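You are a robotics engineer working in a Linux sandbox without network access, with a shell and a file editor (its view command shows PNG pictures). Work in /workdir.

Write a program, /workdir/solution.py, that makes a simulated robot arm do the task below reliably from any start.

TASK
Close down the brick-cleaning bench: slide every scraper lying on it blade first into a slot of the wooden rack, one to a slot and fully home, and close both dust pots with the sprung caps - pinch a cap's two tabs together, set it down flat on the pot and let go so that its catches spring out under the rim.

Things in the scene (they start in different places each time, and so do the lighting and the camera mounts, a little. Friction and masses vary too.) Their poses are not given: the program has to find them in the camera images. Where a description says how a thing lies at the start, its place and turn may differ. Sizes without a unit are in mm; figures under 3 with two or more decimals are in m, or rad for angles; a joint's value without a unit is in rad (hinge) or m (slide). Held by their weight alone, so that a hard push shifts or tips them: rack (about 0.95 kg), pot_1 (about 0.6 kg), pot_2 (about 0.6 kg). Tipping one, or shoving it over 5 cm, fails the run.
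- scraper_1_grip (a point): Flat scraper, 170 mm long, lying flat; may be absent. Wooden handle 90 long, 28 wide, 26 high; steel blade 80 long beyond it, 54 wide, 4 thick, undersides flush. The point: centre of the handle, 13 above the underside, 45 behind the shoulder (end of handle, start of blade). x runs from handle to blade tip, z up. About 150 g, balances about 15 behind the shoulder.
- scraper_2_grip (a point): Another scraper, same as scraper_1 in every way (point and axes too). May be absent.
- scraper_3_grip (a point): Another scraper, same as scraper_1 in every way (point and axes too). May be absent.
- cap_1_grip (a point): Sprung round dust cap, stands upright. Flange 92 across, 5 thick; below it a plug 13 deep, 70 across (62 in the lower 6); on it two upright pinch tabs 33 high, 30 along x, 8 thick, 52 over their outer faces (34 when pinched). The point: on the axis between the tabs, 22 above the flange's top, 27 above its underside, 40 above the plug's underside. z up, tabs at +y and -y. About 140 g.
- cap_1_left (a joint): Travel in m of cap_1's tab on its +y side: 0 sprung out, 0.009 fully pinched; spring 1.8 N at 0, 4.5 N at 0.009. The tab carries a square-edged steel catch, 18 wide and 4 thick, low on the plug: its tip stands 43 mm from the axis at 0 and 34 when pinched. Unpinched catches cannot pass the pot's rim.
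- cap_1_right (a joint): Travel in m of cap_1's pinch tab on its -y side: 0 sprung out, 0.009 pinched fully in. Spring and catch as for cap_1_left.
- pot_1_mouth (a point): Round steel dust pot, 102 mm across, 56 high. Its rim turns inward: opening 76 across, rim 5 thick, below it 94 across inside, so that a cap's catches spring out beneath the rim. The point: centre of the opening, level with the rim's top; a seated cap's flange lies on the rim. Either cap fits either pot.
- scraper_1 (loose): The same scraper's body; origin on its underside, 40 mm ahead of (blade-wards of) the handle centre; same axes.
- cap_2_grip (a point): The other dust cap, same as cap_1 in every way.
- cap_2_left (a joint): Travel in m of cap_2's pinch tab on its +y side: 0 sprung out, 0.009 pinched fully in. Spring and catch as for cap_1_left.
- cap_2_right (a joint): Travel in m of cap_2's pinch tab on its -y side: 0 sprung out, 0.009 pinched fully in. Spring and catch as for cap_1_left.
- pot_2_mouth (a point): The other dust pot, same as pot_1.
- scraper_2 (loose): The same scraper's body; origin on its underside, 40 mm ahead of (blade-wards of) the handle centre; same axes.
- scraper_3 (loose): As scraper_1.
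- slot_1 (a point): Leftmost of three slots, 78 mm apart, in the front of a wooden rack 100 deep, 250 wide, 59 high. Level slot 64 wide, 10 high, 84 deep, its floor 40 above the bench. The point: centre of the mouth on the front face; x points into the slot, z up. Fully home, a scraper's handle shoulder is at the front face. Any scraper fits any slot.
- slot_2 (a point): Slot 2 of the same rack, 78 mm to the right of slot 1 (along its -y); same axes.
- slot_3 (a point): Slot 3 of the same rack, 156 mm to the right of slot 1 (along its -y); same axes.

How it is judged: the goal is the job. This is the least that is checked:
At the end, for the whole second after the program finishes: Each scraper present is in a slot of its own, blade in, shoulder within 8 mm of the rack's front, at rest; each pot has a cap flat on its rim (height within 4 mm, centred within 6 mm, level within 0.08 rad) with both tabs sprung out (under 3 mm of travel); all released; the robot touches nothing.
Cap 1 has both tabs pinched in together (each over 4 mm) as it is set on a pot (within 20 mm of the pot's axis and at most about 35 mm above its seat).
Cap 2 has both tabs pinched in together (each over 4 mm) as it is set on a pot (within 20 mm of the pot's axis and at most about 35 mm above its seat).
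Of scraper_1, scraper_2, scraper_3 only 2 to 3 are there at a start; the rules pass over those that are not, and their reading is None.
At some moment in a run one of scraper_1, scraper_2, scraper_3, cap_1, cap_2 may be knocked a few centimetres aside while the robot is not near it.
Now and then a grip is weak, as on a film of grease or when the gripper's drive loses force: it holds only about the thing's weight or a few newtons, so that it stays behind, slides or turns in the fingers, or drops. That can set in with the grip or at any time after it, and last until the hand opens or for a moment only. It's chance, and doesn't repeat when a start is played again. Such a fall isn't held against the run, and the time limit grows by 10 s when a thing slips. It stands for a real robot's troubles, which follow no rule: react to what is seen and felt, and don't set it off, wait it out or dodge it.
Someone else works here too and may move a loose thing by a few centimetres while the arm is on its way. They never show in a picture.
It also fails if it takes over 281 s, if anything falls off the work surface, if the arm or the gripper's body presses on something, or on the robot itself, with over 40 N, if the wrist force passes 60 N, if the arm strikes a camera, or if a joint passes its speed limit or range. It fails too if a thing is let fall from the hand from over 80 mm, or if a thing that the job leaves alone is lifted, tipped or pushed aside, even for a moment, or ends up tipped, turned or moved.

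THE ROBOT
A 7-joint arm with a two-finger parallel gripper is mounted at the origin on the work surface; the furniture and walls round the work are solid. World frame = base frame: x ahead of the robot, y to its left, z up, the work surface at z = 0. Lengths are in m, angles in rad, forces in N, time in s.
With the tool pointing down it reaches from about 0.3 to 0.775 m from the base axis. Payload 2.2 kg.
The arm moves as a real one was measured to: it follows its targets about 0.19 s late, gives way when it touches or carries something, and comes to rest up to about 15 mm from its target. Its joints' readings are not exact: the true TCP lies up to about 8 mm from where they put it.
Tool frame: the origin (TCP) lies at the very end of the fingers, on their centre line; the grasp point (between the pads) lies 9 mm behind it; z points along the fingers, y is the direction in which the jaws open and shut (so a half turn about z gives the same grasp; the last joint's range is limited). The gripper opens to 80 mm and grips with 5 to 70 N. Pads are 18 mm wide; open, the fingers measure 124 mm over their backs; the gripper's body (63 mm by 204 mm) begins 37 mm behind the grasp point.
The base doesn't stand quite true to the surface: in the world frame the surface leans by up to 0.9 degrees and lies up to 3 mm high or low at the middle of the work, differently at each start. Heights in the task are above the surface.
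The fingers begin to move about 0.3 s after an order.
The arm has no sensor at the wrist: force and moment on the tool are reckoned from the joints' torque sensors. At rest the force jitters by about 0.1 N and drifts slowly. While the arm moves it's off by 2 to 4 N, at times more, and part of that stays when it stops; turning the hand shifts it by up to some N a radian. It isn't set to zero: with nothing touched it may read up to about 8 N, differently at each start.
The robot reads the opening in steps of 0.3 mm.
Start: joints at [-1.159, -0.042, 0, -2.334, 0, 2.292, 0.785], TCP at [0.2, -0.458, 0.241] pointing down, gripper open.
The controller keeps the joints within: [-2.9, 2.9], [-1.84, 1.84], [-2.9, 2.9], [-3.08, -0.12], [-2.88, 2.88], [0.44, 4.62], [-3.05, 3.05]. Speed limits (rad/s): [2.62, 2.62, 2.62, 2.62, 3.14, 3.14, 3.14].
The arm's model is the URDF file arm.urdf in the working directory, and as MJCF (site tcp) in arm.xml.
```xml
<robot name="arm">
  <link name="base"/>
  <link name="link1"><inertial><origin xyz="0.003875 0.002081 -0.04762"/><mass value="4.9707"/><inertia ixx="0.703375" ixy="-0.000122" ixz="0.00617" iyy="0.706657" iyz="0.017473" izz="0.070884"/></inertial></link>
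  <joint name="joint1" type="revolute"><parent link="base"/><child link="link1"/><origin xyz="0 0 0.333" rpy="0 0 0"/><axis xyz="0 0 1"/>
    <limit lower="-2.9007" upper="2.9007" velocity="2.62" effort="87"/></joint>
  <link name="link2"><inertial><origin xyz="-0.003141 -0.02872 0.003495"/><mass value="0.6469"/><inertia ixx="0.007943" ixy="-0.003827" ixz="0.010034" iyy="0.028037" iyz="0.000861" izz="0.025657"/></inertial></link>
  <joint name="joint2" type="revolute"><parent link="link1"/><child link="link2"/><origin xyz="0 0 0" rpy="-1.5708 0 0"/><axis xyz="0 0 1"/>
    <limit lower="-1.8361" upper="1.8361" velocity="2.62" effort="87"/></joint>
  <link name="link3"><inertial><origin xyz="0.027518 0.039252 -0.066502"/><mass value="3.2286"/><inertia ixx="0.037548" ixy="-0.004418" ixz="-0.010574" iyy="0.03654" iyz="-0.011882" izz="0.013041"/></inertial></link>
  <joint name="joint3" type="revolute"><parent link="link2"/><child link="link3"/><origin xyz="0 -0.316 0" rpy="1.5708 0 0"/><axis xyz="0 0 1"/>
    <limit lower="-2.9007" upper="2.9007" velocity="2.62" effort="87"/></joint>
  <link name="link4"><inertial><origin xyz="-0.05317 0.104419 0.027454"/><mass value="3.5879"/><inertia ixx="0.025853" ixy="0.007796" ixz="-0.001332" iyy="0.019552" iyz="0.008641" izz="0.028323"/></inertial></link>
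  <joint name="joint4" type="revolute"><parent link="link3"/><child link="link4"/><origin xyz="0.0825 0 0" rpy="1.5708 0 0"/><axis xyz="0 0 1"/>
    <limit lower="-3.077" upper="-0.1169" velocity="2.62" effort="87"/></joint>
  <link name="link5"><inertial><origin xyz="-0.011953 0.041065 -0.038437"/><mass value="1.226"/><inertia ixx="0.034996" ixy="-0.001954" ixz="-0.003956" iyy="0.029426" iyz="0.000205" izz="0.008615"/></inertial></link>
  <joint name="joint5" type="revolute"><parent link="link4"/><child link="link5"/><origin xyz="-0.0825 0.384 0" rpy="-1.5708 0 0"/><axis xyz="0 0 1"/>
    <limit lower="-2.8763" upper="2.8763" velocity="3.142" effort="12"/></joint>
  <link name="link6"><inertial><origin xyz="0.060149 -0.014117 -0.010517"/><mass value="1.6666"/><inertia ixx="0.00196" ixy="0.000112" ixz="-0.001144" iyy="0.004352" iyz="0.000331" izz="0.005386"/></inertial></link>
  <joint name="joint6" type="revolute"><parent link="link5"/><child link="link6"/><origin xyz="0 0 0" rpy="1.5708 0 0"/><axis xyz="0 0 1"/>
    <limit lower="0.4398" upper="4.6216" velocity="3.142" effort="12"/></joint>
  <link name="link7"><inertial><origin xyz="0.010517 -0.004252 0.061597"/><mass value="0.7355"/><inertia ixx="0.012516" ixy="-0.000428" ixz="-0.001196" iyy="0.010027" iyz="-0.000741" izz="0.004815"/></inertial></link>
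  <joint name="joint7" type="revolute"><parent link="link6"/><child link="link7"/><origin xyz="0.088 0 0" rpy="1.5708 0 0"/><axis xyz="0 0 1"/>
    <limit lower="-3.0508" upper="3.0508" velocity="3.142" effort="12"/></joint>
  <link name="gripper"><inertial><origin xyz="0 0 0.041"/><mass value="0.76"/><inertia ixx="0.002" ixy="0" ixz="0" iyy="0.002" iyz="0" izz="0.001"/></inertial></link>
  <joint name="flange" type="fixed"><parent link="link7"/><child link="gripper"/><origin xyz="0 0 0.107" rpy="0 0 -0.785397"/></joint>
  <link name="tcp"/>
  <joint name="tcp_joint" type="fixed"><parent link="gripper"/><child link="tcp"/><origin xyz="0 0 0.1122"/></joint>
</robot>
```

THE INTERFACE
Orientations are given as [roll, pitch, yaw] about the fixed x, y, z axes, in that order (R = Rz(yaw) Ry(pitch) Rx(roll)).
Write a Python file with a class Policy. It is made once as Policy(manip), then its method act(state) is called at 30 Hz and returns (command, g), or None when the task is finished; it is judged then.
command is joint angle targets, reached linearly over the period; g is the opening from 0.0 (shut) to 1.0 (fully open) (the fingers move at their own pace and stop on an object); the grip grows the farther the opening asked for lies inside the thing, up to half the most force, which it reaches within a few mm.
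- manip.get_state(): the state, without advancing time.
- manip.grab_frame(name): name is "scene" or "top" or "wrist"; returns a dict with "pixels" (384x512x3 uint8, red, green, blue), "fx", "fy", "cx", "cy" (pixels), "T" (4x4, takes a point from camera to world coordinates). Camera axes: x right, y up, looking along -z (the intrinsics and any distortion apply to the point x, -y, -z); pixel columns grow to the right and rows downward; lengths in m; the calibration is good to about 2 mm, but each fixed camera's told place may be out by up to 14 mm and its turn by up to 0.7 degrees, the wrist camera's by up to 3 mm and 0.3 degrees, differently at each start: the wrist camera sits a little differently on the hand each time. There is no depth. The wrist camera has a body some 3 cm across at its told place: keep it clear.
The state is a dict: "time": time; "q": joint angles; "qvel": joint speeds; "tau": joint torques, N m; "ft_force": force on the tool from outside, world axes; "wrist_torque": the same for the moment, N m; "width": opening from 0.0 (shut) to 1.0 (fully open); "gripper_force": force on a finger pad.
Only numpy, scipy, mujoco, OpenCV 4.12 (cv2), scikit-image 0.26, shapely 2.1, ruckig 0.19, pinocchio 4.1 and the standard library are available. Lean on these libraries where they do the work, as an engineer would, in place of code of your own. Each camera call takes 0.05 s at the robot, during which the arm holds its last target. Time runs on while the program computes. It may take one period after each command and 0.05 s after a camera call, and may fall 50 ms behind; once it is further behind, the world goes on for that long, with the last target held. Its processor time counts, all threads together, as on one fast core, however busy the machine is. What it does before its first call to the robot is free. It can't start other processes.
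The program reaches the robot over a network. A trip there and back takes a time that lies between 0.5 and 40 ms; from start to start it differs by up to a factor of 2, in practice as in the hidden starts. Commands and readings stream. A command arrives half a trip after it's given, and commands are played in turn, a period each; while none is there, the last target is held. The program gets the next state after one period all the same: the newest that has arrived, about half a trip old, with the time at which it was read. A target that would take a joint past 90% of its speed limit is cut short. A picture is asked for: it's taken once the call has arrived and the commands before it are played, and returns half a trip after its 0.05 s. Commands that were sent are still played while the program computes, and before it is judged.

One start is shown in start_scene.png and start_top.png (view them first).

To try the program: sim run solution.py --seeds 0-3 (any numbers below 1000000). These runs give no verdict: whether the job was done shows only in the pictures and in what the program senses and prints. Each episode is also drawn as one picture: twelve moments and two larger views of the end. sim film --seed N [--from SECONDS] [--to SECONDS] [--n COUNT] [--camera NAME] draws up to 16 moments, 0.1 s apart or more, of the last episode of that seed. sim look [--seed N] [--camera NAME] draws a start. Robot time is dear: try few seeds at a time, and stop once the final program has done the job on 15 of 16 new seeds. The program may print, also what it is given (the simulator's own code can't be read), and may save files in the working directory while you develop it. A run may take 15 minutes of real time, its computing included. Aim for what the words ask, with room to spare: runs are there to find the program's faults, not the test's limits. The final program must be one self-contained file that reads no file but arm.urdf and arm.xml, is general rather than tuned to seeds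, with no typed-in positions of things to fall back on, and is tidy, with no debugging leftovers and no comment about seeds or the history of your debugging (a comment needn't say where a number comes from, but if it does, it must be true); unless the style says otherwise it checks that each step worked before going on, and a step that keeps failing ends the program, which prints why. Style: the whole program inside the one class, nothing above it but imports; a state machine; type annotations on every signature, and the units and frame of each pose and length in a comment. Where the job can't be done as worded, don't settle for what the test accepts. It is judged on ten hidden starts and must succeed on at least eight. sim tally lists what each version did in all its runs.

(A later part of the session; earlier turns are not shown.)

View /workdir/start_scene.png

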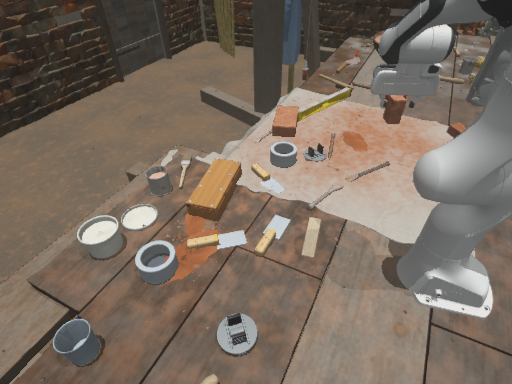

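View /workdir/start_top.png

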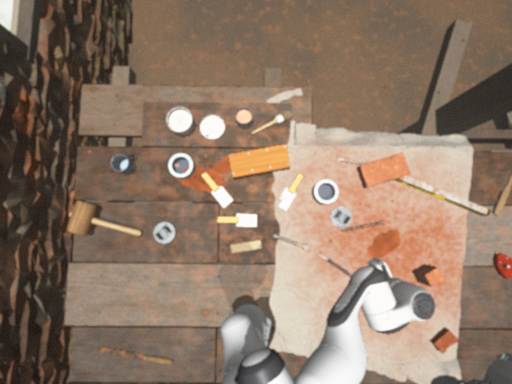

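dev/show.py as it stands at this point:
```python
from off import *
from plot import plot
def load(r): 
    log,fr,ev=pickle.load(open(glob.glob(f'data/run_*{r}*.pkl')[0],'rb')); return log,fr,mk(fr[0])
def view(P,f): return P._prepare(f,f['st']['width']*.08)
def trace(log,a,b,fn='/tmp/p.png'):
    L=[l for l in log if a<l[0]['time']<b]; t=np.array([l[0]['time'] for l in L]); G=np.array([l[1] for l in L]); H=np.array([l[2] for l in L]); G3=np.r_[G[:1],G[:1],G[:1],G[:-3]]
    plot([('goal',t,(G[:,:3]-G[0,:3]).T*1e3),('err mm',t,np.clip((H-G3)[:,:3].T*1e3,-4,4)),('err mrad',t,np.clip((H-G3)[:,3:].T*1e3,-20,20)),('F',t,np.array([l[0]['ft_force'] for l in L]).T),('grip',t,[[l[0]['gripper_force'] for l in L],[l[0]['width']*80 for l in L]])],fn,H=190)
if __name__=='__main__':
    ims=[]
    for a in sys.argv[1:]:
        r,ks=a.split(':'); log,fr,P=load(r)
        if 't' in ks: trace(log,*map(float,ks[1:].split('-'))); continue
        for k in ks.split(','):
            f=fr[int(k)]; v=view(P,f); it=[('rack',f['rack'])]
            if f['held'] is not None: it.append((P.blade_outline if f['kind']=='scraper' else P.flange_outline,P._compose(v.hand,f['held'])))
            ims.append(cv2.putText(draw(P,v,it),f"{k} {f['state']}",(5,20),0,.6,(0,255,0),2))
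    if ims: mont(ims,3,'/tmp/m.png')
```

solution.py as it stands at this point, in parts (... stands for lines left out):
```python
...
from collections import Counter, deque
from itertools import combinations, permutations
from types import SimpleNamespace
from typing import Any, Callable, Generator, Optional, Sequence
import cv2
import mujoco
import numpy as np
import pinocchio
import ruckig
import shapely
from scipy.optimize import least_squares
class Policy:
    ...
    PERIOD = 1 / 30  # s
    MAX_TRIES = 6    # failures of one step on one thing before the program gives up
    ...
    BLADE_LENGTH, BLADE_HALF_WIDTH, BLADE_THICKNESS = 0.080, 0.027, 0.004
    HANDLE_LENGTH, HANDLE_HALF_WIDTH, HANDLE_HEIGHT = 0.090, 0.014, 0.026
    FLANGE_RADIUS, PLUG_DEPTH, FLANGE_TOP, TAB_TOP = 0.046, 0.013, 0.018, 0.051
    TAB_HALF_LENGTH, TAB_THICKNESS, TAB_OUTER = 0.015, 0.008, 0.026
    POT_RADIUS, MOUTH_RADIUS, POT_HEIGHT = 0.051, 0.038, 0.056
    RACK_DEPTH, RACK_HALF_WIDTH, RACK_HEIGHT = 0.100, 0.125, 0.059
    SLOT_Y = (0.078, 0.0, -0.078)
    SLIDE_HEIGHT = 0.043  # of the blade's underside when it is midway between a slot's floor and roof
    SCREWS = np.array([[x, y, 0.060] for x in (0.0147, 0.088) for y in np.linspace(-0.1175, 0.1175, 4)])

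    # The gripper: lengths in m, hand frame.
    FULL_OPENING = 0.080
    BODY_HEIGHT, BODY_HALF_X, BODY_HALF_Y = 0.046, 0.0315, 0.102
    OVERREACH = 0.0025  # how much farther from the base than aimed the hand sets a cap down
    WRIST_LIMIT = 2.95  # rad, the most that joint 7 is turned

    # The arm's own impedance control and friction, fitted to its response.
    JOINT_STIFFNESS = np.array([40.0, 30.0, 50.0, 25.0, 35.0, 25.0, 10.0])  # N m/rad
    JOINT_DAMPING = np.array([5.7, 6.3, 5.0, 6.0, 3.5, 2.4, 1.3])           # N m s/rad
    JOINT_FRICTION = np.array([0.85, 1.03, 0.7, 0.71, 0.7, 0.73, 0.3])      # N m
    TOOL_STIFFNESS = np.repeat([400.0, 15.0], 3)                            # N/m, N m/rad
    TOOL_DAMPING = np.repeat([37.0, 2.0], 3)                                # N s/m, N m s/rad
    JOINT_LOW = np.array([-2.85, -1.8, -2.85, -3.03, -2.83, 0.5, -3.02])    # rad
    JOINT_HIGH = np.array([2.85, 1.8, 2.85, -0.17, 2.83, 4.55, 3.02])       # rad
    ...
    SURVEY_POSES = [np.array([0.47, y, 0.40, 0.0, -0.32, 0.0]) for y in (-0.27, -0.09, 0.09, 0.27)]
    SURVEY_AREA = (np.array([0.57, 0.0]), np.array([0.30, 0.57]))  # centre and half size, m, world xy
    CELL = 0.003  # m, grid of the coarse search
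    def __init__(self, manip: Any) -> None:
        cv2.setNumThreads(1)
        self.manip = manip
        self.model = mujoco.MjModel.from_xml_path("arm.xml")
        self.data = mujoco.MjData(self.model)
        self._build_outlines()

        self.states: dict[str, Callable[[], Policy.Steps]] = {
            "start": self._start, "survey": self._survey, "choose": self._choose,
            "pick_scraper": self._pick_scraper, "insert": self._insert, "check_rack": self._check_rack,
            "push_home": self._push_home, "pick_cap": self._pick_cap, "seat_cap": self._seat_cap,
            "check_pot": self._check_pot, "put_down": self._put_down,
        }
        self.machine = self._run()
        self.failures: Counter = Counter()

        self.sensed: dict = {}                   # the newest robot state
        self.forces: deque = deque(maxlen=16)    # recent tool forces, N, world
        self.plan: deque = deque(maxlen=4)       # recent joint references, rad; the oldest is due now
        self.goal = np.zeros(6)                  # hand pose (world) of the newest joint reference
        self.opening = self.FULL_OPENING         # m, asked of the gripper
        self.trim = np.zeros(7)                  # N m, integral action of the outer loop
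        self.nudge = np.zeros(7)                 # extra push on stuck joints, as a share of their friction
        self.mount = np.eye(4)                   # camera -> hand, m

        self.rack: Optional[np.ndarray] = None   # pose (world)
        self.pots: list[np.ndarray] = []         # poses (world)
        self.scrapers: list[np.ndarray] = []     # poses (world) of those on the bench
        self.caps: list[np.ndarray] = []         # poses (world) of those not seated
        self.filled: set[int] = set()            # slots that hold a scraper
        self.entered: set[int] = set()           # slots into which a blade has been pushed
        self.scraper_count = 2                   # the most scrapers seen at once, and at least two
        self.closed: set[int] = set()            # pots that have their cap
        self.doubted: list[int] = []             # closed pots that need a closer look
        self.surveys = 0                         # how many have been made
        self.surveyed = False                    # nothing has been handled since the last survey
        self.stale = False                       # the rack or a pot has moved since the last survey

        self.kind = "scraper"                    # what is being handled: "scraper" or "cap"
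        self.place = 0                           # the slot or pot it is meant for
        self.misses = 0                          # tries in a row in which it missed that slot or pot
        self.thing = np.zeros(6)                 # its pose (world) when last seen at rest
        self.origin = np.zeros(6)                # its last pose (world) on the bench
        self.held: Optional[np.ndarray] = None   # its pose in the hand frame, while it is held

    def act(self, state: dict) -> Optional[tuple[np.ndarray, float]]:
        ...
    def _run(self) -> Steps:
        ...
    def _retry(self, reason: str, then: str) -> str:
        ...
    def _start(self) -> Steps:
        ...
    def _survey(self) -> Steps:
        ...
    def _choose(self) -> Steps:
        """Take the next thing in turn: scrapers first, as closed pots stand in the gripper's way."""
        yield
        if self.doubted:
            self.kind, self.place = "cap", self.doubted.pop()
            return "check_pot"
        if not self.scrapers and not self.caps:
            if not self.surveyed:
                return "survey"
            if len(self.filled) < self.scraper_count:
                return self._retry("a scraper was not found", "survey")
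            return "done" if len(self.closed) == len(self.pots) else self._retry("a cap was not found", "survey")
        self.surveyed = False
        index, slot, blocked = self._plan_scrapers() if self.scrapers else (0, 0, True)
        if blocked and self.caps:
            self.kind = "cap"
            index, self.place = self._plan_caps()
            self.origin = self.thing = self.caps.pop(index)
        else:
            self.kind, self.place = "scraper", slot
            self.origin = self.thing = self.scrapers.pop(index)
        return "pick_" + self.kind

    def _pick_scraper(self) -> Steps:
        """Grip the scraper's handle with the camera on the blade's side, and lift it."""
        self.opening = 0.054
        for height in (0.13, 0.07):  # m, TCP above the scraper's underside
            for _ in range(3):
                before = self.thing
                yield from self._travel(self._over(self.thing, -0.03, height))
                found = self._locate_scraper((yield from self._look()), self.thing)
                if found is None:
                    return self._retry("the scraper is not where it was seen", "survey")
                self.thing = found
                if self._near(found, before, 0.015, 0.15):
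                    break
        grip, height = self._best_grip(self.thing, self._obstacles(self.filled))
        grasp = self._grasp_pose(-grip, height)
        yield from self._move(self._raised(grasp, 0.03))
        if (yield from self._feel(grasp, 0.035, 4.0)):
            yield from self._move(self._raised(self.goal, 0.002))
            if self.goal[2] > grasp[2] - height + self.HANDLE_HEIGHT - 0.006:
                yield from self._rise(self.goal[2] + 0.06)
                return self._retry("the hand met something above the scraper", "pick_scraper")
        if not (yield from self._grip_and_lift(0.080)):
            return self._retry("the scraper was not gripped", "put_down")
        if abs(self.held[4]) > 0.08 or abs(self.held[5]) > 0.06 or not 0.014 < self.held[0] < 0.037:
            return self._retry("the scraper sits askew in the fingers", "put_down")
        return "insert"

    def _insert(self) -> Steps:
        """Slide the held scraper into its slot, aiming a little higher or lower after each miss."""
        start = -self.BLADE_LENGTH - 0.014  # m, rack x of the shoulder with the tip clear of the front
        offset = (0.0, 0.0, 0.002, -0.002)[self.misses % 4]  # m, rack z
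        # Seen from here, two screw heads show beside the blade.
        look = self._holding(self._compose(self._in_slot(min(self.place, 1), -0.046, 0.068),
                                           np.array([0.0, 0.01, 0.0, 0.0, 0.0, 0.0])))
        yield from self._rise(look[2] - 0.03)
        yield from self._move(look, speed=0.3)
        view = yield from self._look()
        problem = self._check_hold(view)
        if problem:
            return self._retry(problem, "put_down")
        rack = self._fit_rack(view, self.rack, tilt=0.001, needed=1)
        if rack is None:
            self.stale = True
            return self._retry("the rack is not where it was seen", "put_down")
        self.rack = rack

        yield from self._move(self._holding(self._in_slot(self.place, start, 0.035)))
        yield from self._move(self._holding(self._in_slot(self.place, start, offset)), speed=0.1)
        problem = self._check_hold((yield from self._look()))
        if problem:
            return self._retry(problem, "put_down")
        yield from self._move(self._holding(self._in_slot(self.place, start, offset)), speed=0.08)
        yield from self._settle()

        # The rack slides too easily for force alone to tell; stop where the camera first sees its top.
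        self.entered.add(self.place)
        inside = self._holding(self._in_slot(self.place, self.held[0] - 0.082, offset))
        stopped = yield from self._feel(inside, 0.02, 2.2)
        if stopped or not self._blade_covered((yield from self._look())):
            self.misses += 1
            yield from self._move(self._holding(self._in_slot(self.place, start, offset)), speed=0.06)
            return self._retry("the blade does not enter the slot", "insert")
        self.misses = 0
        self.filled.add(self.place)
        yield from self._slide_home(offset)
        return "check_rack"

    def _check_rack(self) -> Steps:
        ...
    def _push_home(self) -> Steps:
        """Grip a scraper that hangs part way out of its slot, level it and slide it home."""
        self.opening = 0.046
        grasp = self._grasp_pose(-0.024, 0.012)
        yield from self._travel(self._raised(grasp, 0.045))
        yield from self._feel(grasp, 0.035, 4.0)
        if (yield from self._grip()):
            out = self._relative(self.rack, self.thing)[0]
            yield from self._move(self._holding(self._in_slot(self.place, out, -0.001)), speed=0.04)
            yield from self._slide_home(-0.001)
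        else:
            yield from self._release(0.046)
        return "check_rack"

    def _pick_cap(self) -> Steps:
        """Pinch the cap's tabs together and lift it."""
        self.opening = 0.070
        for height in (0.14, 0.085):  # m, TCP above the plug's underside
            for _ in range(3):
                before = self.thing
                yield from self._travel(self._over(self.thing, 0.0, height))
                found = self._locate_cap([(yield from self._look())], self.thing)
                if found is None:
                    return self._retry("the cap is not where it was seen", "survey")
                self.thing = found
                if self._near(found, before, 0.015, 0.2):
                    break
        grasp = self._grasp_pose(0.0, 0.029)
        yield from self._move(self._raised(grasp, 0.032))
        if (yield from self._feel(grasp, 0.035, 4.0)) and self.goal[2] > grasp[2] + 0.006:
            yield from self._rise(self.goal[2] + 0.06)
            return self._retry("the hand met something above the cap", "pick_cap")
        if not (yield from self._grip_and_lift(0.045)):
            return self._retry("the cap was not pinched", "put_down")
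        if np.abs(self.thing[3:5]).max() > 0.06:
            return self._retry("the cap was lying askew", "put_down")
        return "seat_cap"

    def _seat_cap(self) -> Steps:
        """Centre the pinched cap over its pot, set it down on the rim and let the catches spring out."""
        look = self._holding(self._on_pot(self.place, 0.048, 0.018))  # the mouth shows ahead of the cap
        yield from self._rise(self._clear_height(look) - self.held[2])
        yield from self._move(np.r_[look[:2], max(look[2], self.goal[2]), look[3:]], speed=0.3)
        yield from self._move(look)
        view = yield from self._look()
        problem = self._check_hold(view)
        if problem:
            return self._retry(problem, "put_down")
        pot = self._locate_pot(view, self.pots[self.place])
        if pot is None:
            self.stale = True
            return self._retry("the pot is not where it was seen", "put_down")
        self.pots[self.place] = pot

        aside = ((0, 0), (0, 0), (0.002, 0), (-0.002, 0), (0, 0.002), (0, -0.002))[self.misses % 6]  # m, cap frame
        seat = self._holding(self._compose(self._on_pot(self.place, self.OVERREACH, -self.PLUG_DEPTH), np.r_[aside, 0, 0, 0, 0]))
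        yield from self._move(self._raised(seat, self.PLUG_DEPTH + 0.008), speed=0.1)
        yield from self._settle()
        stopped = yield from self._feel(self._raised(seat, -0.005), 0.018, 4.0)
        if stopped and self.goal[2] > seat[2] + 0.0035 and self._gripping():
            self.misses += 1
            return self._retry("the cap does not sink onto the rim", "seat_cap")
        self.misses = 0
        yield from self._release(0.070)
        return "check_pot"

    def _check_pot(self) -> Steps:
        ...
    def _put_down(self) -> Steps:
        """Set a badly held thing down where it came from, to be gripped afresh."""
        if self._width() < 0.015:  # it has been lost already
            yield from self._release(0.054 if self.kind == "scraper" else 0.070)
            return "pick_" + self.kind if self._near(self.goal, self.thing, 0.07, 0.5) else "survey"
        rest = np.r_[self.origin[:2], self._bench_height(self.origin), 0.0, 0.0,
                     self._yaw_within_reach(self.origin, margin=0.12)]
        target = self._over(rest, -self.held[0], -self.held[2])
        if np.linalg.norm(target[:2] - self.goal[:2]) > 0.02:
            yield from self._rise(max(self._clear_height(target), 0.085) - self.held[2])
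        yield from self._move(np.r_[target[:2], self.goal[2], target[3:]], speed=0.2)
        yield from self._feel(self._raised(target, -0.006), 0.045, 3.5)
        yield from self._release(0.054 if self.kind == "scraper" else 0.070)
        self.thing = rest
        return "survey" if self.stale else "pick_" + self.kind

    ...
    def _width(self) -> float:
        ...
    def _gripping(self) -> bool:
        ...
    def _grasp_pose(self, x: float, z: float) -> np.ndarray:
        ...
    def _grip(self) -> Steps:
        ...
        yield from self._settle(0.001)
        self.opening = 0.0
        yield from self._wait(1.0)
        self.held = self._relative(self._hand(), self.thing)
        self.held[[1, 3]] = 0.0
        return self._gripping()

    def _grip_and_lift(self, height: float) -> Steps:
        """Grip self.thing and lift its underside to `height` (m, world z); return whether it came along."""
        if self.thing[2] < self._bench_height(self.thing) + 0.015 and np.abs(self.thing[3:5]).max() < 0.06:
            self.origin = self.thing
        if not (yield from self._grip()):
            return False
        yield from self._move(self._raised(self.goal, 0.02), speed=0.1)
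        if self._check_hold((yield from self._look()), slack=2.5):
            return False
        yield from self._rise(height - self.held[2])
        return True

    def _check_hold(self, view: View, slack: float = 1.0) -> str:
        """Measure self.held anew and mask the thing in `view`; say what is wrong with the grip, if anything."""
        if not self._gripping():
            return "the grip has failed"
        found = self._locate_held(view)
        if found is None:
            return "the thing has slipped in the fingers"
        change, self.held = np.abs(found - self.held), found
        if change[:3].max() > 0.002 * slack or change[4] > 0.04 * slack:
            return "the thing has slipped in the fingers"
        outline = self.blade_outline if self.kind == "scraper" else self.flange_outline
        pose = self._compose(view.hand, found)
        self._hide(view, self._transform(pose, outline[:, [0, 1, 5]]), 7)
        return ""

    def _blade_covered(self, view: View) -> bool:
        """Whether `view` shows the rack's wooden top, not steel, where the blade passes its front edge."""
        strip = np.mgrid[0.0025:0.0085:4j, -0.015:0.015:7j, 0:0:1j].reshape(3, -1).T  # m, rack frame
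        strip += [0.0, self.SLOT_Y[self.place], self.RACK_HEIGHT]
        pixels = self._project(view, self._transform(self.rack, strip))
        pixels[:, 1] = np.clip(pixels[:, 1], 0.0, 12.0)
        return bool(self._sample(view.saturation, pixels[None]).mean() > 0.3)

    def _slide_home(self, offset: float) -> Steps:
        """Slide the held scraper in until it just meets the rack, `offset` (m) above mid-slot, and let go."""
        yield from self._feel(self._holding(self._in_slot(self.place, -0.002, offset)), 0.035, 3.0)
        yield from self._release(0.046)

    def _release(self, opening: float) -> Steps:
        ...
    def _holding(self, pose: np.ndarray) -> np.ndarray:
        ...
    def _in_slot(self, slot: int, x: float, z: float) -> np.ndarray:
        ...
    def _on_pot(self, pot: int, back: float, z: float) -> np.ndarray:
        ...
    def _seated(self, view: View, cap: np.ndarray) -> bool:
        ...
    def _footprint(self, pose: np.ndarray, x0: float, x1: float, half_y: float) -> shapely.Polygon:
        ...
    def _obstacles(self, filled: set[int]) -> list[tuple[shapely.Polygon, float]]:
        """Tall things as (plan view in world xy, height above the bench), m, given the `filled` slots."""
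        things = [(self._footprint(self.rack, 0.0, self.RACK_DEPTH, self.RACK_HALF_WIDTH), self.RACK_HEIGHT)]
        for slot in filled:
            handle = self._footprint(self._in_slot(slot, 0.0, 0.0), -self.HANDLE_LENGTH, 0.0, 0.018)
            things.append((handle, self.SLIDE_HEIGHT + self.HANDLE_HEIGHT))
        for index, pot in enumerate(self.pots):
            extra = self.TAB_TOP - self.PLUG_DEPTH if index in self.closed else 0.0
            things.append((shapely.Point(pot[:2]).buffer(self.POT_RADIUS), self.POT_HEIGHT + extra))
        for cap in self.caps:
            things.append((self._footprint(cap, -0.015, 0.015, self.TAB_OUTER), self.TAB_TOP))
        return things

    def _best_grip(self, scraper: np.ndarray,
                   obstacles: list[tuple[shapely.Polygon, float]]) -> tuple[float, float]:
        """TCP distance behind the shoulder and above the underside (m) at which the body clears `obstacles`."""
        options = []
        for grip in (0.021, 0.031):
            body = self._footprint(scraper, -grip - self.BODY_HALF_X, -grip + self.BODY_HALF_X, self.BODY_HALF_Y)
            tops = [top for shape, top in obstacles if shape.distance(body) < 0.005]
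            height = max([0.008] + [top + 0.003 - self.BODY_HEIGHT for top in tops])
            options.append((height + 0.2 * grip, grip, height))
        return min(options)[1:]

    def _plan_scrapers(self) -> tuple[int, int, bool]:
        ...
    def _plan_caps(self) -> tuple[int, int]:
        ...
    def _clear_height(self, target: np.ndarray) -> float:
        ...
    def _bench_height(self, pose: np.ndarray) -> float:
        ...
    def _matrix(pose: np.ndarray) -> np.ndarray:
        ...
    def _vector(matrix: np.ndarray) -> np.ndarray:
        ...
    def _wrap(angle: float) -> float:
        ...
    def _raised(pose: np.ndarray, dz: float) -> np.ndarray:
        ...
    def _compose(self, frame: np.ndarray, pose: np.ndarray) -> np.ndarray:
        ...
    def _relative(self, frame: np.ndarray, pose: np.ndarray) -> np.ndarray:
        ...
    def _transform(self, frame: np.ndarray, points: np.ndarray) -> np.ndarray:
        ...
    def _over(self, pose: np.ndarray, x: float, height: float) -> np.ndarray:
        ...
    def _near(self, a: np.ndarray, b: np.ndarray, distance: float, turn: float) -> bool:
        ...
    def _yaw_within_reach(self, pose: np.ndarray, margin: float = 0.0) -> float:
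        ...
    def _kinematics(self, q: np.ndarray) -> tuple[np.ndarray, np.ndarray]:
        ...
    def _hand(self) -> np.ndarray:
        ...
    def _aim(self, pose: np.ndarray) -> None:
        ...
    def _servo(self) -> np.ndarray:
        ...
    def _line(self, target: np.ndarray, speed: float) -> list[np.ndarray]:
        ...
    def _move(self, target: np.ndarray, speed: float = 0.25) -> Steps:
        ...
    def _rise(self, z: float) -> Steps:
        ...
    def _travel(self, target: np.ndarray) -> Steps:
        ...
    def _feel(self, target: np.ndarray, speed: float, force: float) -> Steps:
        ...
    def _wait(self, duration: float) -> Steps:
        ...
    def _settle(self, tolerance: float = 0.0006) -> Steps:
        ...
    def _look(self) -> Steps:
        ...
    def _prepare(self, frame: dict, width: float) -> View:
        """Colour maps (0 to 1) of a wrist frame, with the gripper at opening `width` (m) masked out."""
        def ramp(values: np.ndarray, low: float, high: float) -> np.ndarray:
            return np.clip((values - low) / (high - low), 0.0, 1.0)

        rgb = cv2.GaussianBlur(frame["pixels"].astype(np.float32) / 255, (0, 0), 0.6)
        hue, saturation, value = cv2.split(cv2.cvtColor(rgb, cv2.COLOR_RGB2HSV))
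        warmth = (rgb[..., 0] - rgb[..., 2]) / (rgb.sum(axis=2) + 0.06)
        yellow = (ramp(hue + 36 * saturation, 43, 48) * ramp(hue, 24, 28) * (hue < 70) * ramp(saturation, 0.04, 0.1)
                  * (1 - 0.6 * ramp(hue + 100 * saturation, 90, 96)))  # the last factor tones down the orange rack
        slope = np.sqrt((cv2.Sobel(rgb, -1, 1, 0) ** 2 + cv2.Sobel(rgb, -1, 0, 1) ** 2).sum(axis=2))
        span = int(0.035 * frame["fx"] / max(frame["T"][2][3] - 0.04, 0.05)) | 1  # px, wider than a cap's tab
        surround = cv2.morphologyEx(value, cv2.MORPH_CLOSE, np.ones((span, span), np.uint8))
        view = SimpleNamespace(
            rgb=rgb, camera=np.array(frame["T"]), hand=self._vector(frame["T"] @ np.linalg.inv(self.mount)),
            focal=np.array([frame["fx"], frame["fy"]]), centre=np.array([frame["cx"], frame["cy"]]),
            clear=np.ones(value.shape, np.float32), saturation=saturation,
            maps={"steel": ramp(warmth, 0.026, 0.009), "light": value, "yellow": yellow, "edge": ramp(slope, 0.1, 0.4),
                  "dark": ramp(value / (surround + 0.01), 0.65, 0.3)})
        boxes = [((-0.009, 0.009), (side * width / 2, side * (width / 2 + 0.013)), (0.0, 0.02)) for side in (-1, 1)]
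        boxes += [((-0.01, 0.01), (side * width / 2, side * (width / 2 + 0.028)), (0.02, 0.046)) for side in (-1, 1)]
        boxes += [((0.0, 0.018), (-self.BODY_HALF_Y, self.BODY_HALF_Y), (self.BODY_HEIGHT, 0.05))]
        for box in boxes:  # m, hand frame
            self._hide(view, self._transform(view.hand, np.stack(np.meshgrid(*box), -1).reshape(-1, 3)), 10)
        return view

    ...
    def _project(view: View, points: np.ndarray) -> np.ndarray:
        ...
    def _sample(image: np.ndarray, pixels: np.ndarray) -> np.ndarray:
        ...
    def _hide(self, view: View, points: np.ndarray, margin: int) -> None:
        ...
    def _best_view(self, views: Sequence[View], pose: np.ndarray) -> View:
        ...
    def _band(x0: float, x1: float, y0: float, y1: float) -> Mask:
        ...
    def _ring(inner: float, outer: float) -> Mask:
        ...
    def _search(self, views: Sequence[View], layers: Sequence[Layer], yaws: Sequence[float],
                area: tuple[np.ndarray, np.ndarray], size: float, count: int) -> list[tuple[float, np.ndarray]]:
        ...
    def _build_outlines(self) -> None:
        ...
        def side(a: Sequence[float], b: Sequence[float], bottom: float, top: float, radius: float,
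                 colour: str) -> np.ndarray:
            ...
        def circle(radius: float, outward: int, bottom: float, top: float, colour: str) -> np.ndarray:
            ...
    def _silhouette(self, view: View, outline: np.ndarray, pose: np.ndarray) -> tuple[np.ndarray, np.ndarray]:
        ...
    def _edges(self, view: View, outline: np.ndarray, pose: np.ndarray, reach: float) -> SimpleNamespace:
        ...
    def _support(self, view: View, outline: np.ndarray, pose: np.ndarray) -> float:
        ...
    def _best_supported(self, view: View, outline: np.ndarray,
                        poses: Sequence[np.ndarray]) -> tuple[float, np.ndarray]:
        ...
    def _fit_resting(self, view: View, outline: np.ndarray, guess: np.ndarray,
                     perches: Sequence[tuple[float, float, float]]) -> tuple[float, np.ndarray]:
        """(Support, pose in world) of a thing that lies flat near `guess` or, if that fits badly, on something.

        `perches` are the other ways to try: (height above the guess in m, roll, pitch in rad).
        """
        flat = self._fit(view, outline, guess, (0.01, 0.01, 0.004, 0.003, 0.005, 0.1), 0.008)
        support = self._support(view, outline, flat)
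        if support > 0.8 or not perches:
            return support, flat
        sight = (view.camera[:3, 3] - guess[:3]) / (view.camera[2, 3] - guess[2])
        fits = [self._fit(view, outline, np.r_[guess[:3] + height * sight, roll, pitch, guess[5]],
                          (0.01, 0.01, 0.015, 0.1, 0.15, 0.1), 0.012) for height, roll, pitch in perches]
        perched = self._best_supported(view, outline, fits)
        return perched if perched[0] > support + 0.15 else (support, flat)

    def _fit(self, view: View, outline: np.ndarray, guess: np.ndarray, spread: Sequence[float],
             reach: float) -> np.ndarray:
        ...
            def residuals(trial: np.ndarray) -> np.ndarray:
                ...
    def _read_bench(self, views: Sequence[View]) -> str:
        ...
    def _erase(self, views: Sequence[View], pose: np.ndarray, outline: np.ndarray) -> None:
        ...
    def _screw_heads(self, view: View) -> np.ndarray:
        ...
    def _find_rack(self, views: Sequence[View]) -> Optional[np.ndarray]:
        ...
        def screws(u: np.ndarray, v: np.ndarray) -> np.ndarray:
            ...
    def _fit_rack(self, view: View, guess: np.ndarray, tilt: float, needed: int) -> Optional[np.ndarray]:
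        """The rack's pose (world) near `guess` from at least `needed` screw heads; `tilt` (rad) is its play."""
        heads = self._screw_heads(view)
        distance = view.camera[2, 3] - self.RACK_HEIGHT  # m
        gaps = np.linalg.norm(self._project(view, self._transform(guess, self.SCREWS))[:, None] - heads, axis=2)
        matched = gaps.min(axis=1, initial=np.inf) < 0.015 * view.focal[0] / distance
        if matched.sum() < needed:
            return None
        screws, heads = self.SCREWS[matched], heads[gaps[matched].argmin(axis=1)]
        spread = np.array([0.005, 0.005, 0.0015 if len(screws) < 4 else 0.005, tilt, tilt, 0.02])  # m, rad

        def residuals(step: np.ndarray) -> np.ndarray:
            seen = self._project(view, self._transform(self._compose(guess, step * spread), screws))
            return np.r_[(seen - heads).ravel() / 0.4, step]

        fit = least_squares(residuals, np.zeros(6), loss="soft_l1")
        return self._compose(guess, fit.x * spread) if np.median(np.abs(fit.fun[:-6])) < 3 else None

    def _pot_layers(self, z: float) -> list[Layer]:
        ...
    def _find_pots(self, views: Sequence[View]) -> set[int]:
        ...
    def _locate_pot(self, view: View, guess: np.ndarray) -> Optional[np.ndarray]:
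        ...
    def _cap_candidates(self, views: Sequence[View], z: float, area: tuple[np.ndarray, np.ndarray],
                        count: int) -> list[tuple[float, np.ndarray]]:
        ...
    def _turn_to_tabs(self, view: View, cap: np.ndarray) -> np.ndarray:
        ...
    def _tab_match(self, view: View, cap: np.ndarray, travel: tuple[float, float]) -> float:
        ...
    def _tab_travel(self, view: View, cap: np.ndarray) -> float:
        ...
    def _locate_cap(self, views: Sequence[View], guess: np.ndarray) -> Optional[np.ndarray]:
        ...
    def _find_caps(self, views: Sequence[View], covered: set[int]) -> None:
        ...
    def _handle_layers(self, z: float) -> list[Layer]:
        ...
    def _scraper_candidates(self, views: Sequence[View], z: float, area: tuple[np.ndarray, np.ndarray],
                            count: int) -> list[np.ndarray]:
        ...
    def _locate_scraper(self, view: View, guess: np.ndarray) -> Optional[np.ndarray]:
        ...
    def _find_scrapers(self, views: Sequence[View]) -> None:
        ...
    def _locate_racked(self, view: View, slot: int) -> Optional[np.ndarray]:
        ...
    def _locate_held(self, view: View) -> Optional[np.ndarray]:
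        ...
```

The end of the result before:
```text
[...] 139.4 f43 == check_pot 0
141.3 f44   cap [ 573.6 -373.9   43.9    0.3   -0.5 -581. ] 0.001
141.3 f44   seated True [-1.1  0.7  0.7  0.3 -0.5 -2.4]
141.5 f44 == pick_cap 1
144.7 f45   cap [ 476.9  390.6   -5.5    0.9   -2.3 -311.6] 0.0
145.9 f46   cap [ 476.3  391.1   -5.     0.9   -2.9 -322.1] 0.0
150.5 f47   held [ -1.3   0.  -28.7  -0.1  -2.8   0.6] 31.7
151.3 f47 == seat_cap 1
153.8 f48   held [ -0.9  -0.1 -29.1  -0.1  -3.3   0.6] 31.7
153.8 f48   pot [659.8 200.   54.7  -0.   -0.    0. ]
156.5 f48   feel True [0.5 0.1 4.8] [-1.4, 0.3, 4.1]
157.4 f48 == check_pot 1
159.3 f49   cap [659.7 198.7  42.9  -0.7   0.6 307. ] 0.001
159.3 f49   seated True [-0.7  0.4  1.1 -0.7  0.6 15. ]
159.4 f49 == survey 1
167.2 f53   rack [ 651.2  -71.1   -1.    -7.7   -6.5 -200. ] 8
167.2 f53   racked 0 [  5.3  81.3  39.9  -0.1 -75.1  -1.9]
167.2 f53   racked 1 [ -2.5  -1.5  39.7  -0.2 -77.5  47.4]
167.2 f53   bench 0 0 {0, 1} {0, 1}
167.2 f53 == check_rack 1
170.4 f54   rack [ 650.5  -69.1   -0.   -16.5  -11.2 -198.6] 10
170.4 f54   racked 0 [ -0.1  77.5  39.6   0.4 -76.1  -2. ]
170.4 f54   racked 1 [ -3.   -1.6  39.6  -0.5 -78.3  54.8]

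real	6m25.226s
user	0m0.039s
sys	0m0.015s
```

```bash
cd /workdir; python - <<'EOF'
import sys; sys.path.insert(0,'dev')
from show import *
log,fr,P=load('937'); print([(round(l[0]['time'],1),round(l[0]['width']*80,1),round(l[0]['gripper_force'],1)) for l in log if 36<l[0]['time']<38.3][::5])
exec(open('dev/ed.py').read())
def between(a,b,new):
    i=s.index(a); j=s.index(b,i); rep(s[i:j],new)
rep('''            handle = self._footprint(self._in_slot(slot, 0.0, 0.0), -self.HANDLE_LENGTH, 0.0, 0.018)
            things.append((handle, self.SLIDE_HEIGHT + self.HANDLE_HEIGHT))
''','''            for x, top in ((-self.HANDLE_LENGTH / 2, 0.066), (-self.HANDLE_LENGTH, 0.063)):  # the handle droops
                things.append((self._footprint(self._in_slot(slot, 0.0, 0.0), x, 0.0, 0.018), top))
''')
rep('''        options = []
        for grip in (0.021, 0.031):''','''        perch = scraper[2] - self._bench_height(scraper)  # m
        perch *= perch > 0.012
        options = []
        for grip in (0.021, 0.031):''')
rep("[top + 0.003 - self.BODY_HEIGHT for top in tops]","[top + 0.003 - self.BODY_HEIGHT - perch for top in tops]")
rep("options.append((height + 0.2 * grip, grip, height))","options.append((height + 0.2 * grip, grip, min(height, 0.021)))")
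rep("self.HANDLE_HEIGHT - 0.006","self.HANDLE_HEIGHT - 0.002")
rep('''self._move(self._raised(self.goal, 0.002))''','''self._move(self._raised(self.goal, 0.001))''')
rep('''        return perched if perched[0] > support + 0.15 else (support, flat)''','''        differs = perched[1][2] - guess[2] > 0.008 or np.abs(perched[1][3:5]).max() > 0.1
        return perched if differs and perched[0] > support + 0.15 else (support, flat)''')
rep("def _slide_home(self, offset: float)","def _slide_home(self, x: float, offset: float)")
rep("in until it just meets the rack, `offset` (m) above mid-slot, and let go.","in to rack `x`, `offset` above mid-slot (m), and let go.")
rep("self._in_slot(self.place, -0.002, offset)","self._in_slot(self.place, x, offset)")
rep("self._slide_home(offset)","self._slide_home(-0.002, offset)"); rep("self._slide_home(-0.001)","self._slide_home(0.0, -0.001)")
rep('''            self.misses += 1
            yield from self._move(self._holding(self._in_slot(self.place, start, offset)), speed=0.06)
''','''            self.misses += 1
            yield from self._move(self._holding(self._in_slot(self.place, start, offset)), speed=0.06)
            if not stopped:  # the tip has pushed the rack along
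                self.rack = self._compose(self.rack, np.array([0.015, 0, 0, 0, 0, 0]))
''')
rep("< 0.015 * view.focal[0] / distance","< 0.02 * view.focal[0] / distance")
rep("self.origin = self.thing = self.caps","self.thing = self.caps"); rep("self.origin = self.thing = self.scrapers","self.thing = self.scrapers")
rep("        self.origin = np.zeros(6)                # its last pose (world) on the bench\n","        self.spots: dict[str, np.ndarray] = {}   # by kind, the pose (world) at which one last lay flat on the bench\n")
between("    def _grip_and_lift(","    def _check_hold",'''    def _grip_and_lift(self, height: float) -> Steps:
        """Grip self.thing and lift its underside to `height` (m, world z); return whether it came along."""
        flat = self.thing[2] < self._bench_height(self.thing) + 0.012 and np.abs(self.thing[3:5]).max() < 0.06
        if flat or self.kind not in self.spots:
            self.spots[self.kind] = self.thing
        if not (yield from self._grip()):
            self.held = None
            return False
        yield from self._move(self._raised(self.goal, 0.02), speed=0.1)
        if self._check_hold((yield from self._look()), slack=2.5):
            return False
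        yield from self._rise(height - self.held[2])
        return True

''')
between("        if self._width() < 0.015:  # it has","        if np.linalg.norm(target[:2] - self.goal[:2]) > 0.02",'''        if self.held is None or self._width() < 0.015:  # there is nothing to set down
            yield from self._release(self.OPENING[self.kind])
            return "pick_" + self.kind if self._near(self.goal, self.thing, 0.07, 0.5) else "survey"
        spot = self.spots[self.kind]
        skew = self.held[5]  # rad
        yaw = self._yaw_within_reach(np.r_[spot[:5], spot[5] - skew], margin=0.1 + abs(skew)) + skew
        rest = np.r_[spot[:2], self._bench_height(spot), 0.0, 0.0, yaw]
        target = self._holding(rest)
        target[3:5] = 0.0
''')
rep("yield from self._release(0.054 if self.kind == \"scraper\" else 0.070)","yield from self._release(self.OPENING[self.kind])")
rep("self.opening = 0.054","self.opening = self.OPENING[\"scraper\"]"); rep("self.opening = 0.070","self.opening = self.OPENING[\"cap\"]")
rep("self._release(0.070)","self._release(self.OPENING[\"cap\"])"); rep("self._release(0.046)","self._release(self.OPENING[\"racked\"])",2); rep("self.opening = 0.046","self.opening = self.OPENING[\"racked\"]")
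rep("    BODY_HEIGHT,","    OPENING = {\"scraper\": 0.054, \"racked\": 0.046, \"cap\": 0.070}  # enough to clear each, and its neighbours\n    BODY_HEIGHT,")
EOF
cat > dev/inj.txt <<'EOF'


_B2 = Policy
class Policy(_B2):
    def _slide_home(s,x,o):
        h=s.goal.copy(); z=[]
        for d in (-.007,.007):
            yield from s._wait(.5); r=yield from _Base._feel(s,s._raised(h,d),.005,1.8); z.append(s._hand()[2]-h[2]); yield from s._move(h,.03)
        s.say('MARGIN',np.array(z)); yield from super()._slide_home(x,o)
EOF
mv data/run_* data/old; cat solution.py dev/wrap.txt dev/inj.txt > dev/dbg.py; time sim run dev/dbg.py --seeds 12-15; grep "MARGIN\|seated\|RETRY" data/run_*.txt
```

```text
[(36.0, 45.9, 0.0), (36.2, 45.9, 0.0), (36.4, 45.9, 0.0), (36.5, 45.9, 0.0), (36.7, 45.2, 0.0), (36.9, 31.0, 0.0), (37.0, 27.6, 35.0), (37.2, 27.9, 4.2), (37.4, 27.9, 4.1), (37.5, 27.9, 4.1), (37.7, 28.6, 0.0), (37.9, 42.4, 0.0), (38.0, 45.9, 0.0), (38.2, 45.9, 0.0)]
seed 12: ran (165.1 s, 9.84 s of it while the program computed)
  peaks (forces smoothed over 0.04 s; joint_speed as a share of its limit): {'wrist_N': 7.73, 'joint_speed': 0.52}; upsets: ['scraper_2 knocked at 15.7 s']
  printed:
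    data/run_25423_036.pkl
    Recovering at 43 s: the scraper is not where it was seen.
    Done: 3 scrapers racked and 2 pots closed.
seed 13: ran (166.67 s, 6.86 s of it while the program computed)
  peaks (forces smoothed over 0.04 s; joint_speed as a share of its limit): {'wrist_N': 7.11, 'joint_speed': 0.55}; upsets: ['scraper_1 was moved 32 mm at 15.6 s', 'scraper_1 knocked at 70.8 s']
  printed:
    data/run_25424_190.pkl
    Recovering at 100 s: the scraper is not fully home.
    Done: 3 scrapers racked and 2 pots closed.
seed 14: ran (149.11 s, 6.74 s of it while the program computed)
  peaks (forces smoothed over 0.04 s; joint_speed as a share of its limit): {'wrist_N': 12.88, 'joint_speed': 0.47}; upsets: ['cap_1 knocked at 49.1 s']
  printed:
    data/run_25424_623.pkl
    Done: 3 scrapers racked and 2 pots closed.
seed 15: ran (118.13 s, 5.86 s of it while the program computed)
  peaks (forces smoothed over 0.04 s; joint_speed as a share of its limit): {'wrist_N': 8.1, 'joint_speed': 0.38}; upsets: ['cap_1 knocked at 35.3 s']
  printed:
    data/run_25424_928.pkl
    Done: 2 scrapers racked and 2 pots closed.
seed 12 drawn, picture: /workdir/pics/film_28_12.png
seed 13 drawn, picture: /workdir/pics/film_28_13.png
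seed 14 drawn, picture: /workdir/pics/film_28_14.png
seed 15 drawn, picture: /workdir/pics/film_28_15.png
4 run
data/run_25423_036.txt:35.5 f10 MARGIN [-6.9  6.9]
data/run_25423_036.txt:43.4 f12 RETRY the scraper is not where it was seen
data/run_25423_036.txt:78.6 f23 MARGIN [-4.3  3.4]
data/run_25423_036.txt:108.9 f30 MARGIN [-3.1  5.1]
data/run_25423_036.txt:131.8 f36   seated True [-1.   0.6  0.8 -0.3  0.8 -5.8]
data/run_25423_036.txt:150.3 f41   seated True [-0.3  0.7  1.5  0.4  0.2  5.1]
data/run_25423_036.txt:163.7 f47   seated True [-1.   0.6  0.8 -0.2  0.8 -8.3]
data/run_25424_190.txt:34.1 f10 MARGIN [-4.7  3.7]
data/run_25424_190.txt:64.0 f18 MARGIN [-3.4  3.7]
data/run_25424_190.txt:93.8 f25 MARGIN [-5.5  2.7]
data/run_25424_190.txt:99.6 f26 RETRY the scraper is not fully home
data/run_25424_190.txt:110.5 f26 MARGIN [-2.5  3.9]
data/run_25424_190.txt:133.7 f32   seated True [-0.1  0.4  0.1  0.3  0.3 -0.4]
data/run_25424_190.txt:152.4 f37   seated True [ 0.1  0.6  1.9  0.2  0.7 -0.4]
data/run_25424_190.txt:165.2 f43   seated True [-0.1  0.3  0.2  0.5  0.3 -1.6]
data/run_25424_623.txt:37.1 f10 MARGIN [-5.2  2.8]
data/run_25424_623.txt:64.8 f17 MARGIN [-3.2  4.1]
data/run_25424_623.txt:95.5 f24 MARGIN [-3.3  4.3]
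data/run_25424_623.txt:118.9 f31   seated True [-0.8  0.8  0.9 -0.1  0.2 -7.7]
data/run_25424_623.txt:136.7 f36   seated True [-0.   0.4  2.2  0.4  0.2  6.9]
data/run_25424_928.txt:34.5 f10 MARGIN [-4.3  3.9]
data/run_25424_928.txt:64.2 f17 MARGIN [-4.5  3.4]
data/run_25424_928.txt:86.2 f23   seated True [ 0.1  0.  -0.7  0.4 -0.9  2.3]
data/run_25424_928.txt:105.1 f29   seated True [-0.7 -0.   0.9  0.5  0.7  4. ]

real	4m44.558s
user	0m0.024s
sys	0m0.020s
```

```bash
cd /workdir; head -42 data/run_*036.txt; python dev/show.py 036:2,3,11,12,15,16 036:t28-40
```

View /tmp/m.png

View /tmp/p.png

```text
0.0 f-1 == start 0
0.2 f0 == survey 0
7.8 f4   rack [ 649.5   -5.7    9.    -6.7  -10.2 -125. ] 9
7.8 f4   bench 3 2 set() set()
7.8 f4 == choose 0
10.0 f4 == pick_scraper 1
12.6 f5   scr [  539.5    43.7     6.4     0.1    -0.7 -1944.2]
14.2 f6   scr [  538.9    44.7     4.1     0.7    -2.8 -1936.1]
17.2 f6   feel False [ 0.1 -0.1  0. ] [0.1, 0.1, -0.1]
19.3 f7   held [ 19.3   0.5 -16.2   0.   -3.8  -2.4] 27.6
20.2 f7 == insert 1
23.1 f8   held [ 19.1   0.5 -16.3   0.   -6.4  -2.4] 27.6
23.1 f8   rack [ 647.2   -5.1    7.6   -6.7  -10.2 -122. ] 2
25.3 f9   held [ 19.2   0.5 -16.1   0.   -3.9  -1.7] 27.6
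28.0 f9   feel False [ 0.1  0.  -0. ] [-0.2, 0.0, 0.2]
28.2 f10   covered True [7.  7.  7.  7.  7.  7.1]
35.5 f10 MARGIN [-6.9  6.9]
38.2 f10   feel False [-0.8  0.1 -0.3] [-1.3, -0.0, 0.1]
39.1 f10 == check_rack 1
41.3 f11   rack [ 647.9   -7.7    6.8  -12.3  -17.9 -123.6] 8
41.3 f11   racked 1 [  0.4  -0.4  39.9  -0.  -75.3  -3.5]
41.3 f11 == choose 1
41.3 f11 == pick_scraper 2
43.4 f12   scr None
43.4 f12 RETRY the scraper is not where it was seen
43.4 f12 == survey 2
51.8 f16   rack [ 649.6   -6.1    8.    -2.2   -9.  -122.6] 8
51.8 f16   racked 1 [  0.6   0.6  40.   -0.3 -75.1 -18.8]
51.8 f16   bench 2 2 {1} set()
51.8 f16 == check_rack 2
55.3 f17   rack [ 647.7   -7.5    6.8   -8.9  -14.7 -124.2] 6
55.3 f17   racked 1 [  0.5  -0.4  39.9   0.  -75.3  -1.8]
55.3 f17 == choose 1
55.3 f17 == pick_scraper 2
57.5 f18   scr [  539.3  -190.1     5.7     0.7    -1.8 -1474. ]
59.1 f19   scr [  539.1  -189.3     5.4     0.8    -2.6 -1471.7]
62.0 f19   feel False [ 0.  -0.1  0. ] [0.3, -0.4, -0.0]
64.1 f20   held [ 18.1   0.7 -15.3   0.   -7.4  -0.8] 27.6
65.0 f20 == insert 2
67.5 f21   held [ 18.2   0.8 -15.    0.1 -19.8  -5.2] 27.6
67.5 f21   rack [ 647.4   -5.3    7.2   -9.   -14.7 -121.1] 2
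69.9 f22   held [ 18.1   0.8 -15.1   0.  -15.6  -2.8] 27.6
```

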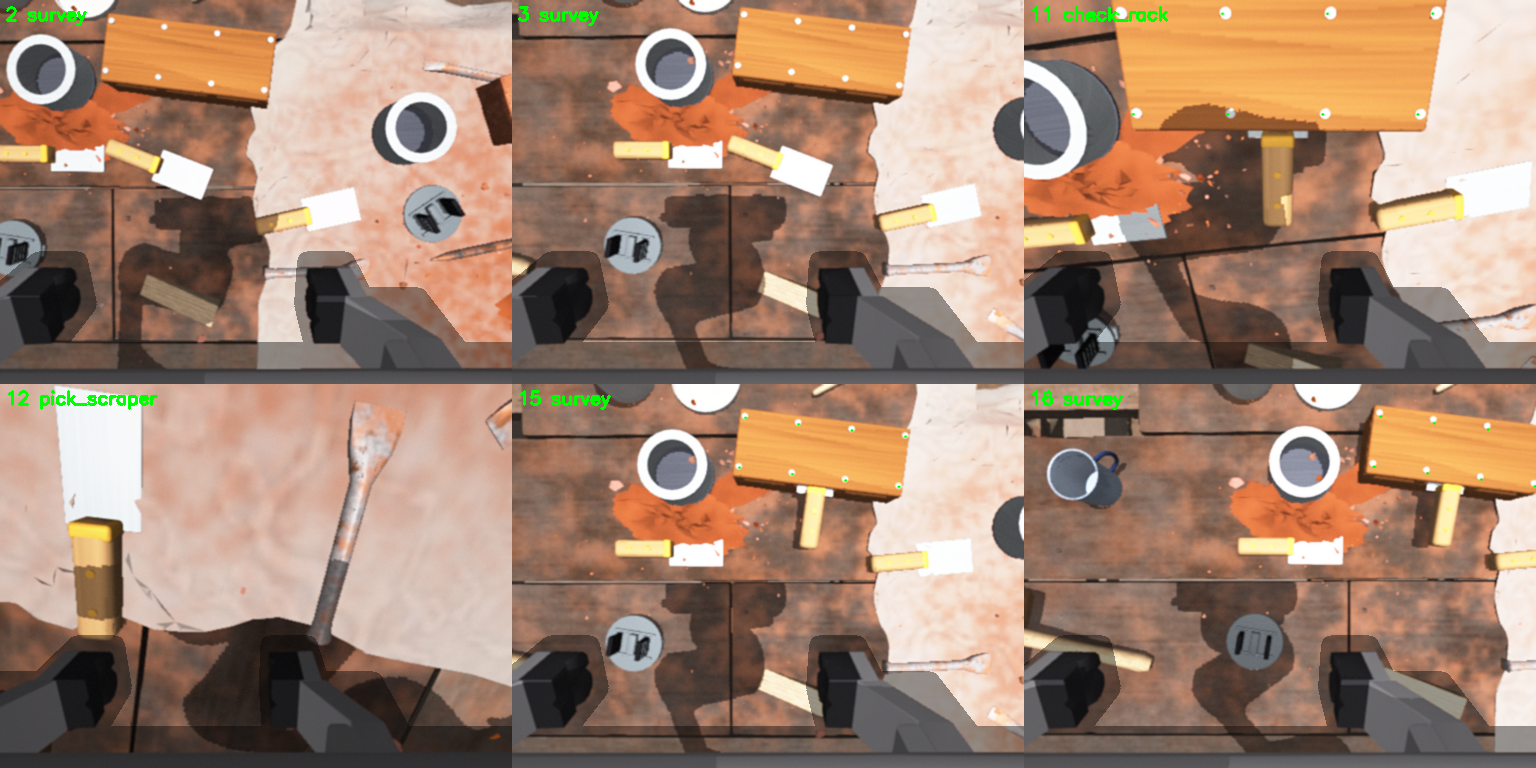

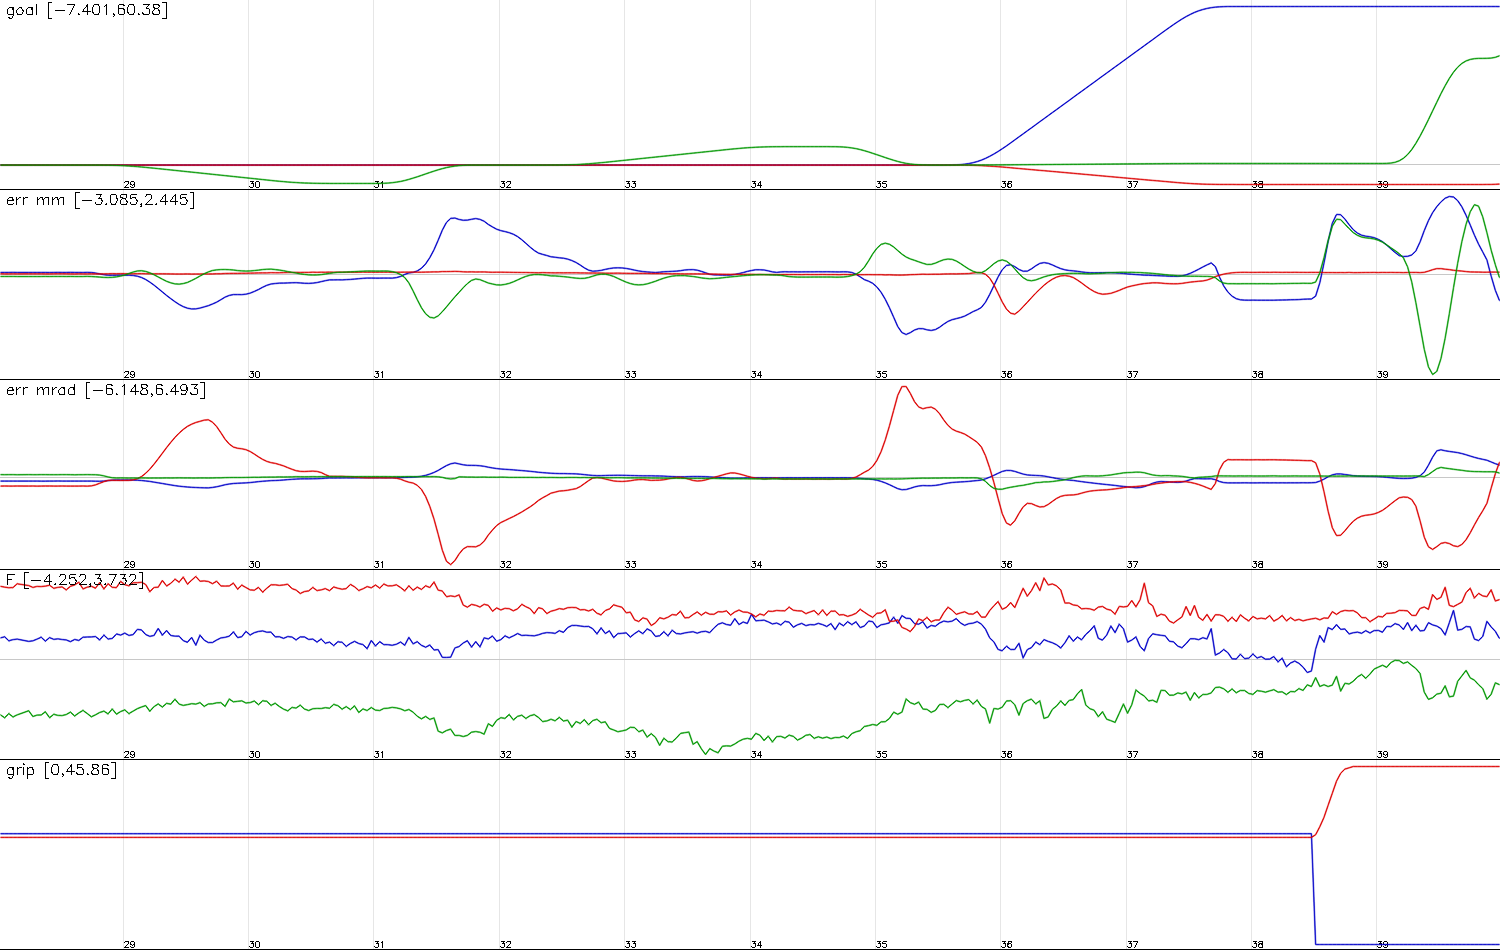

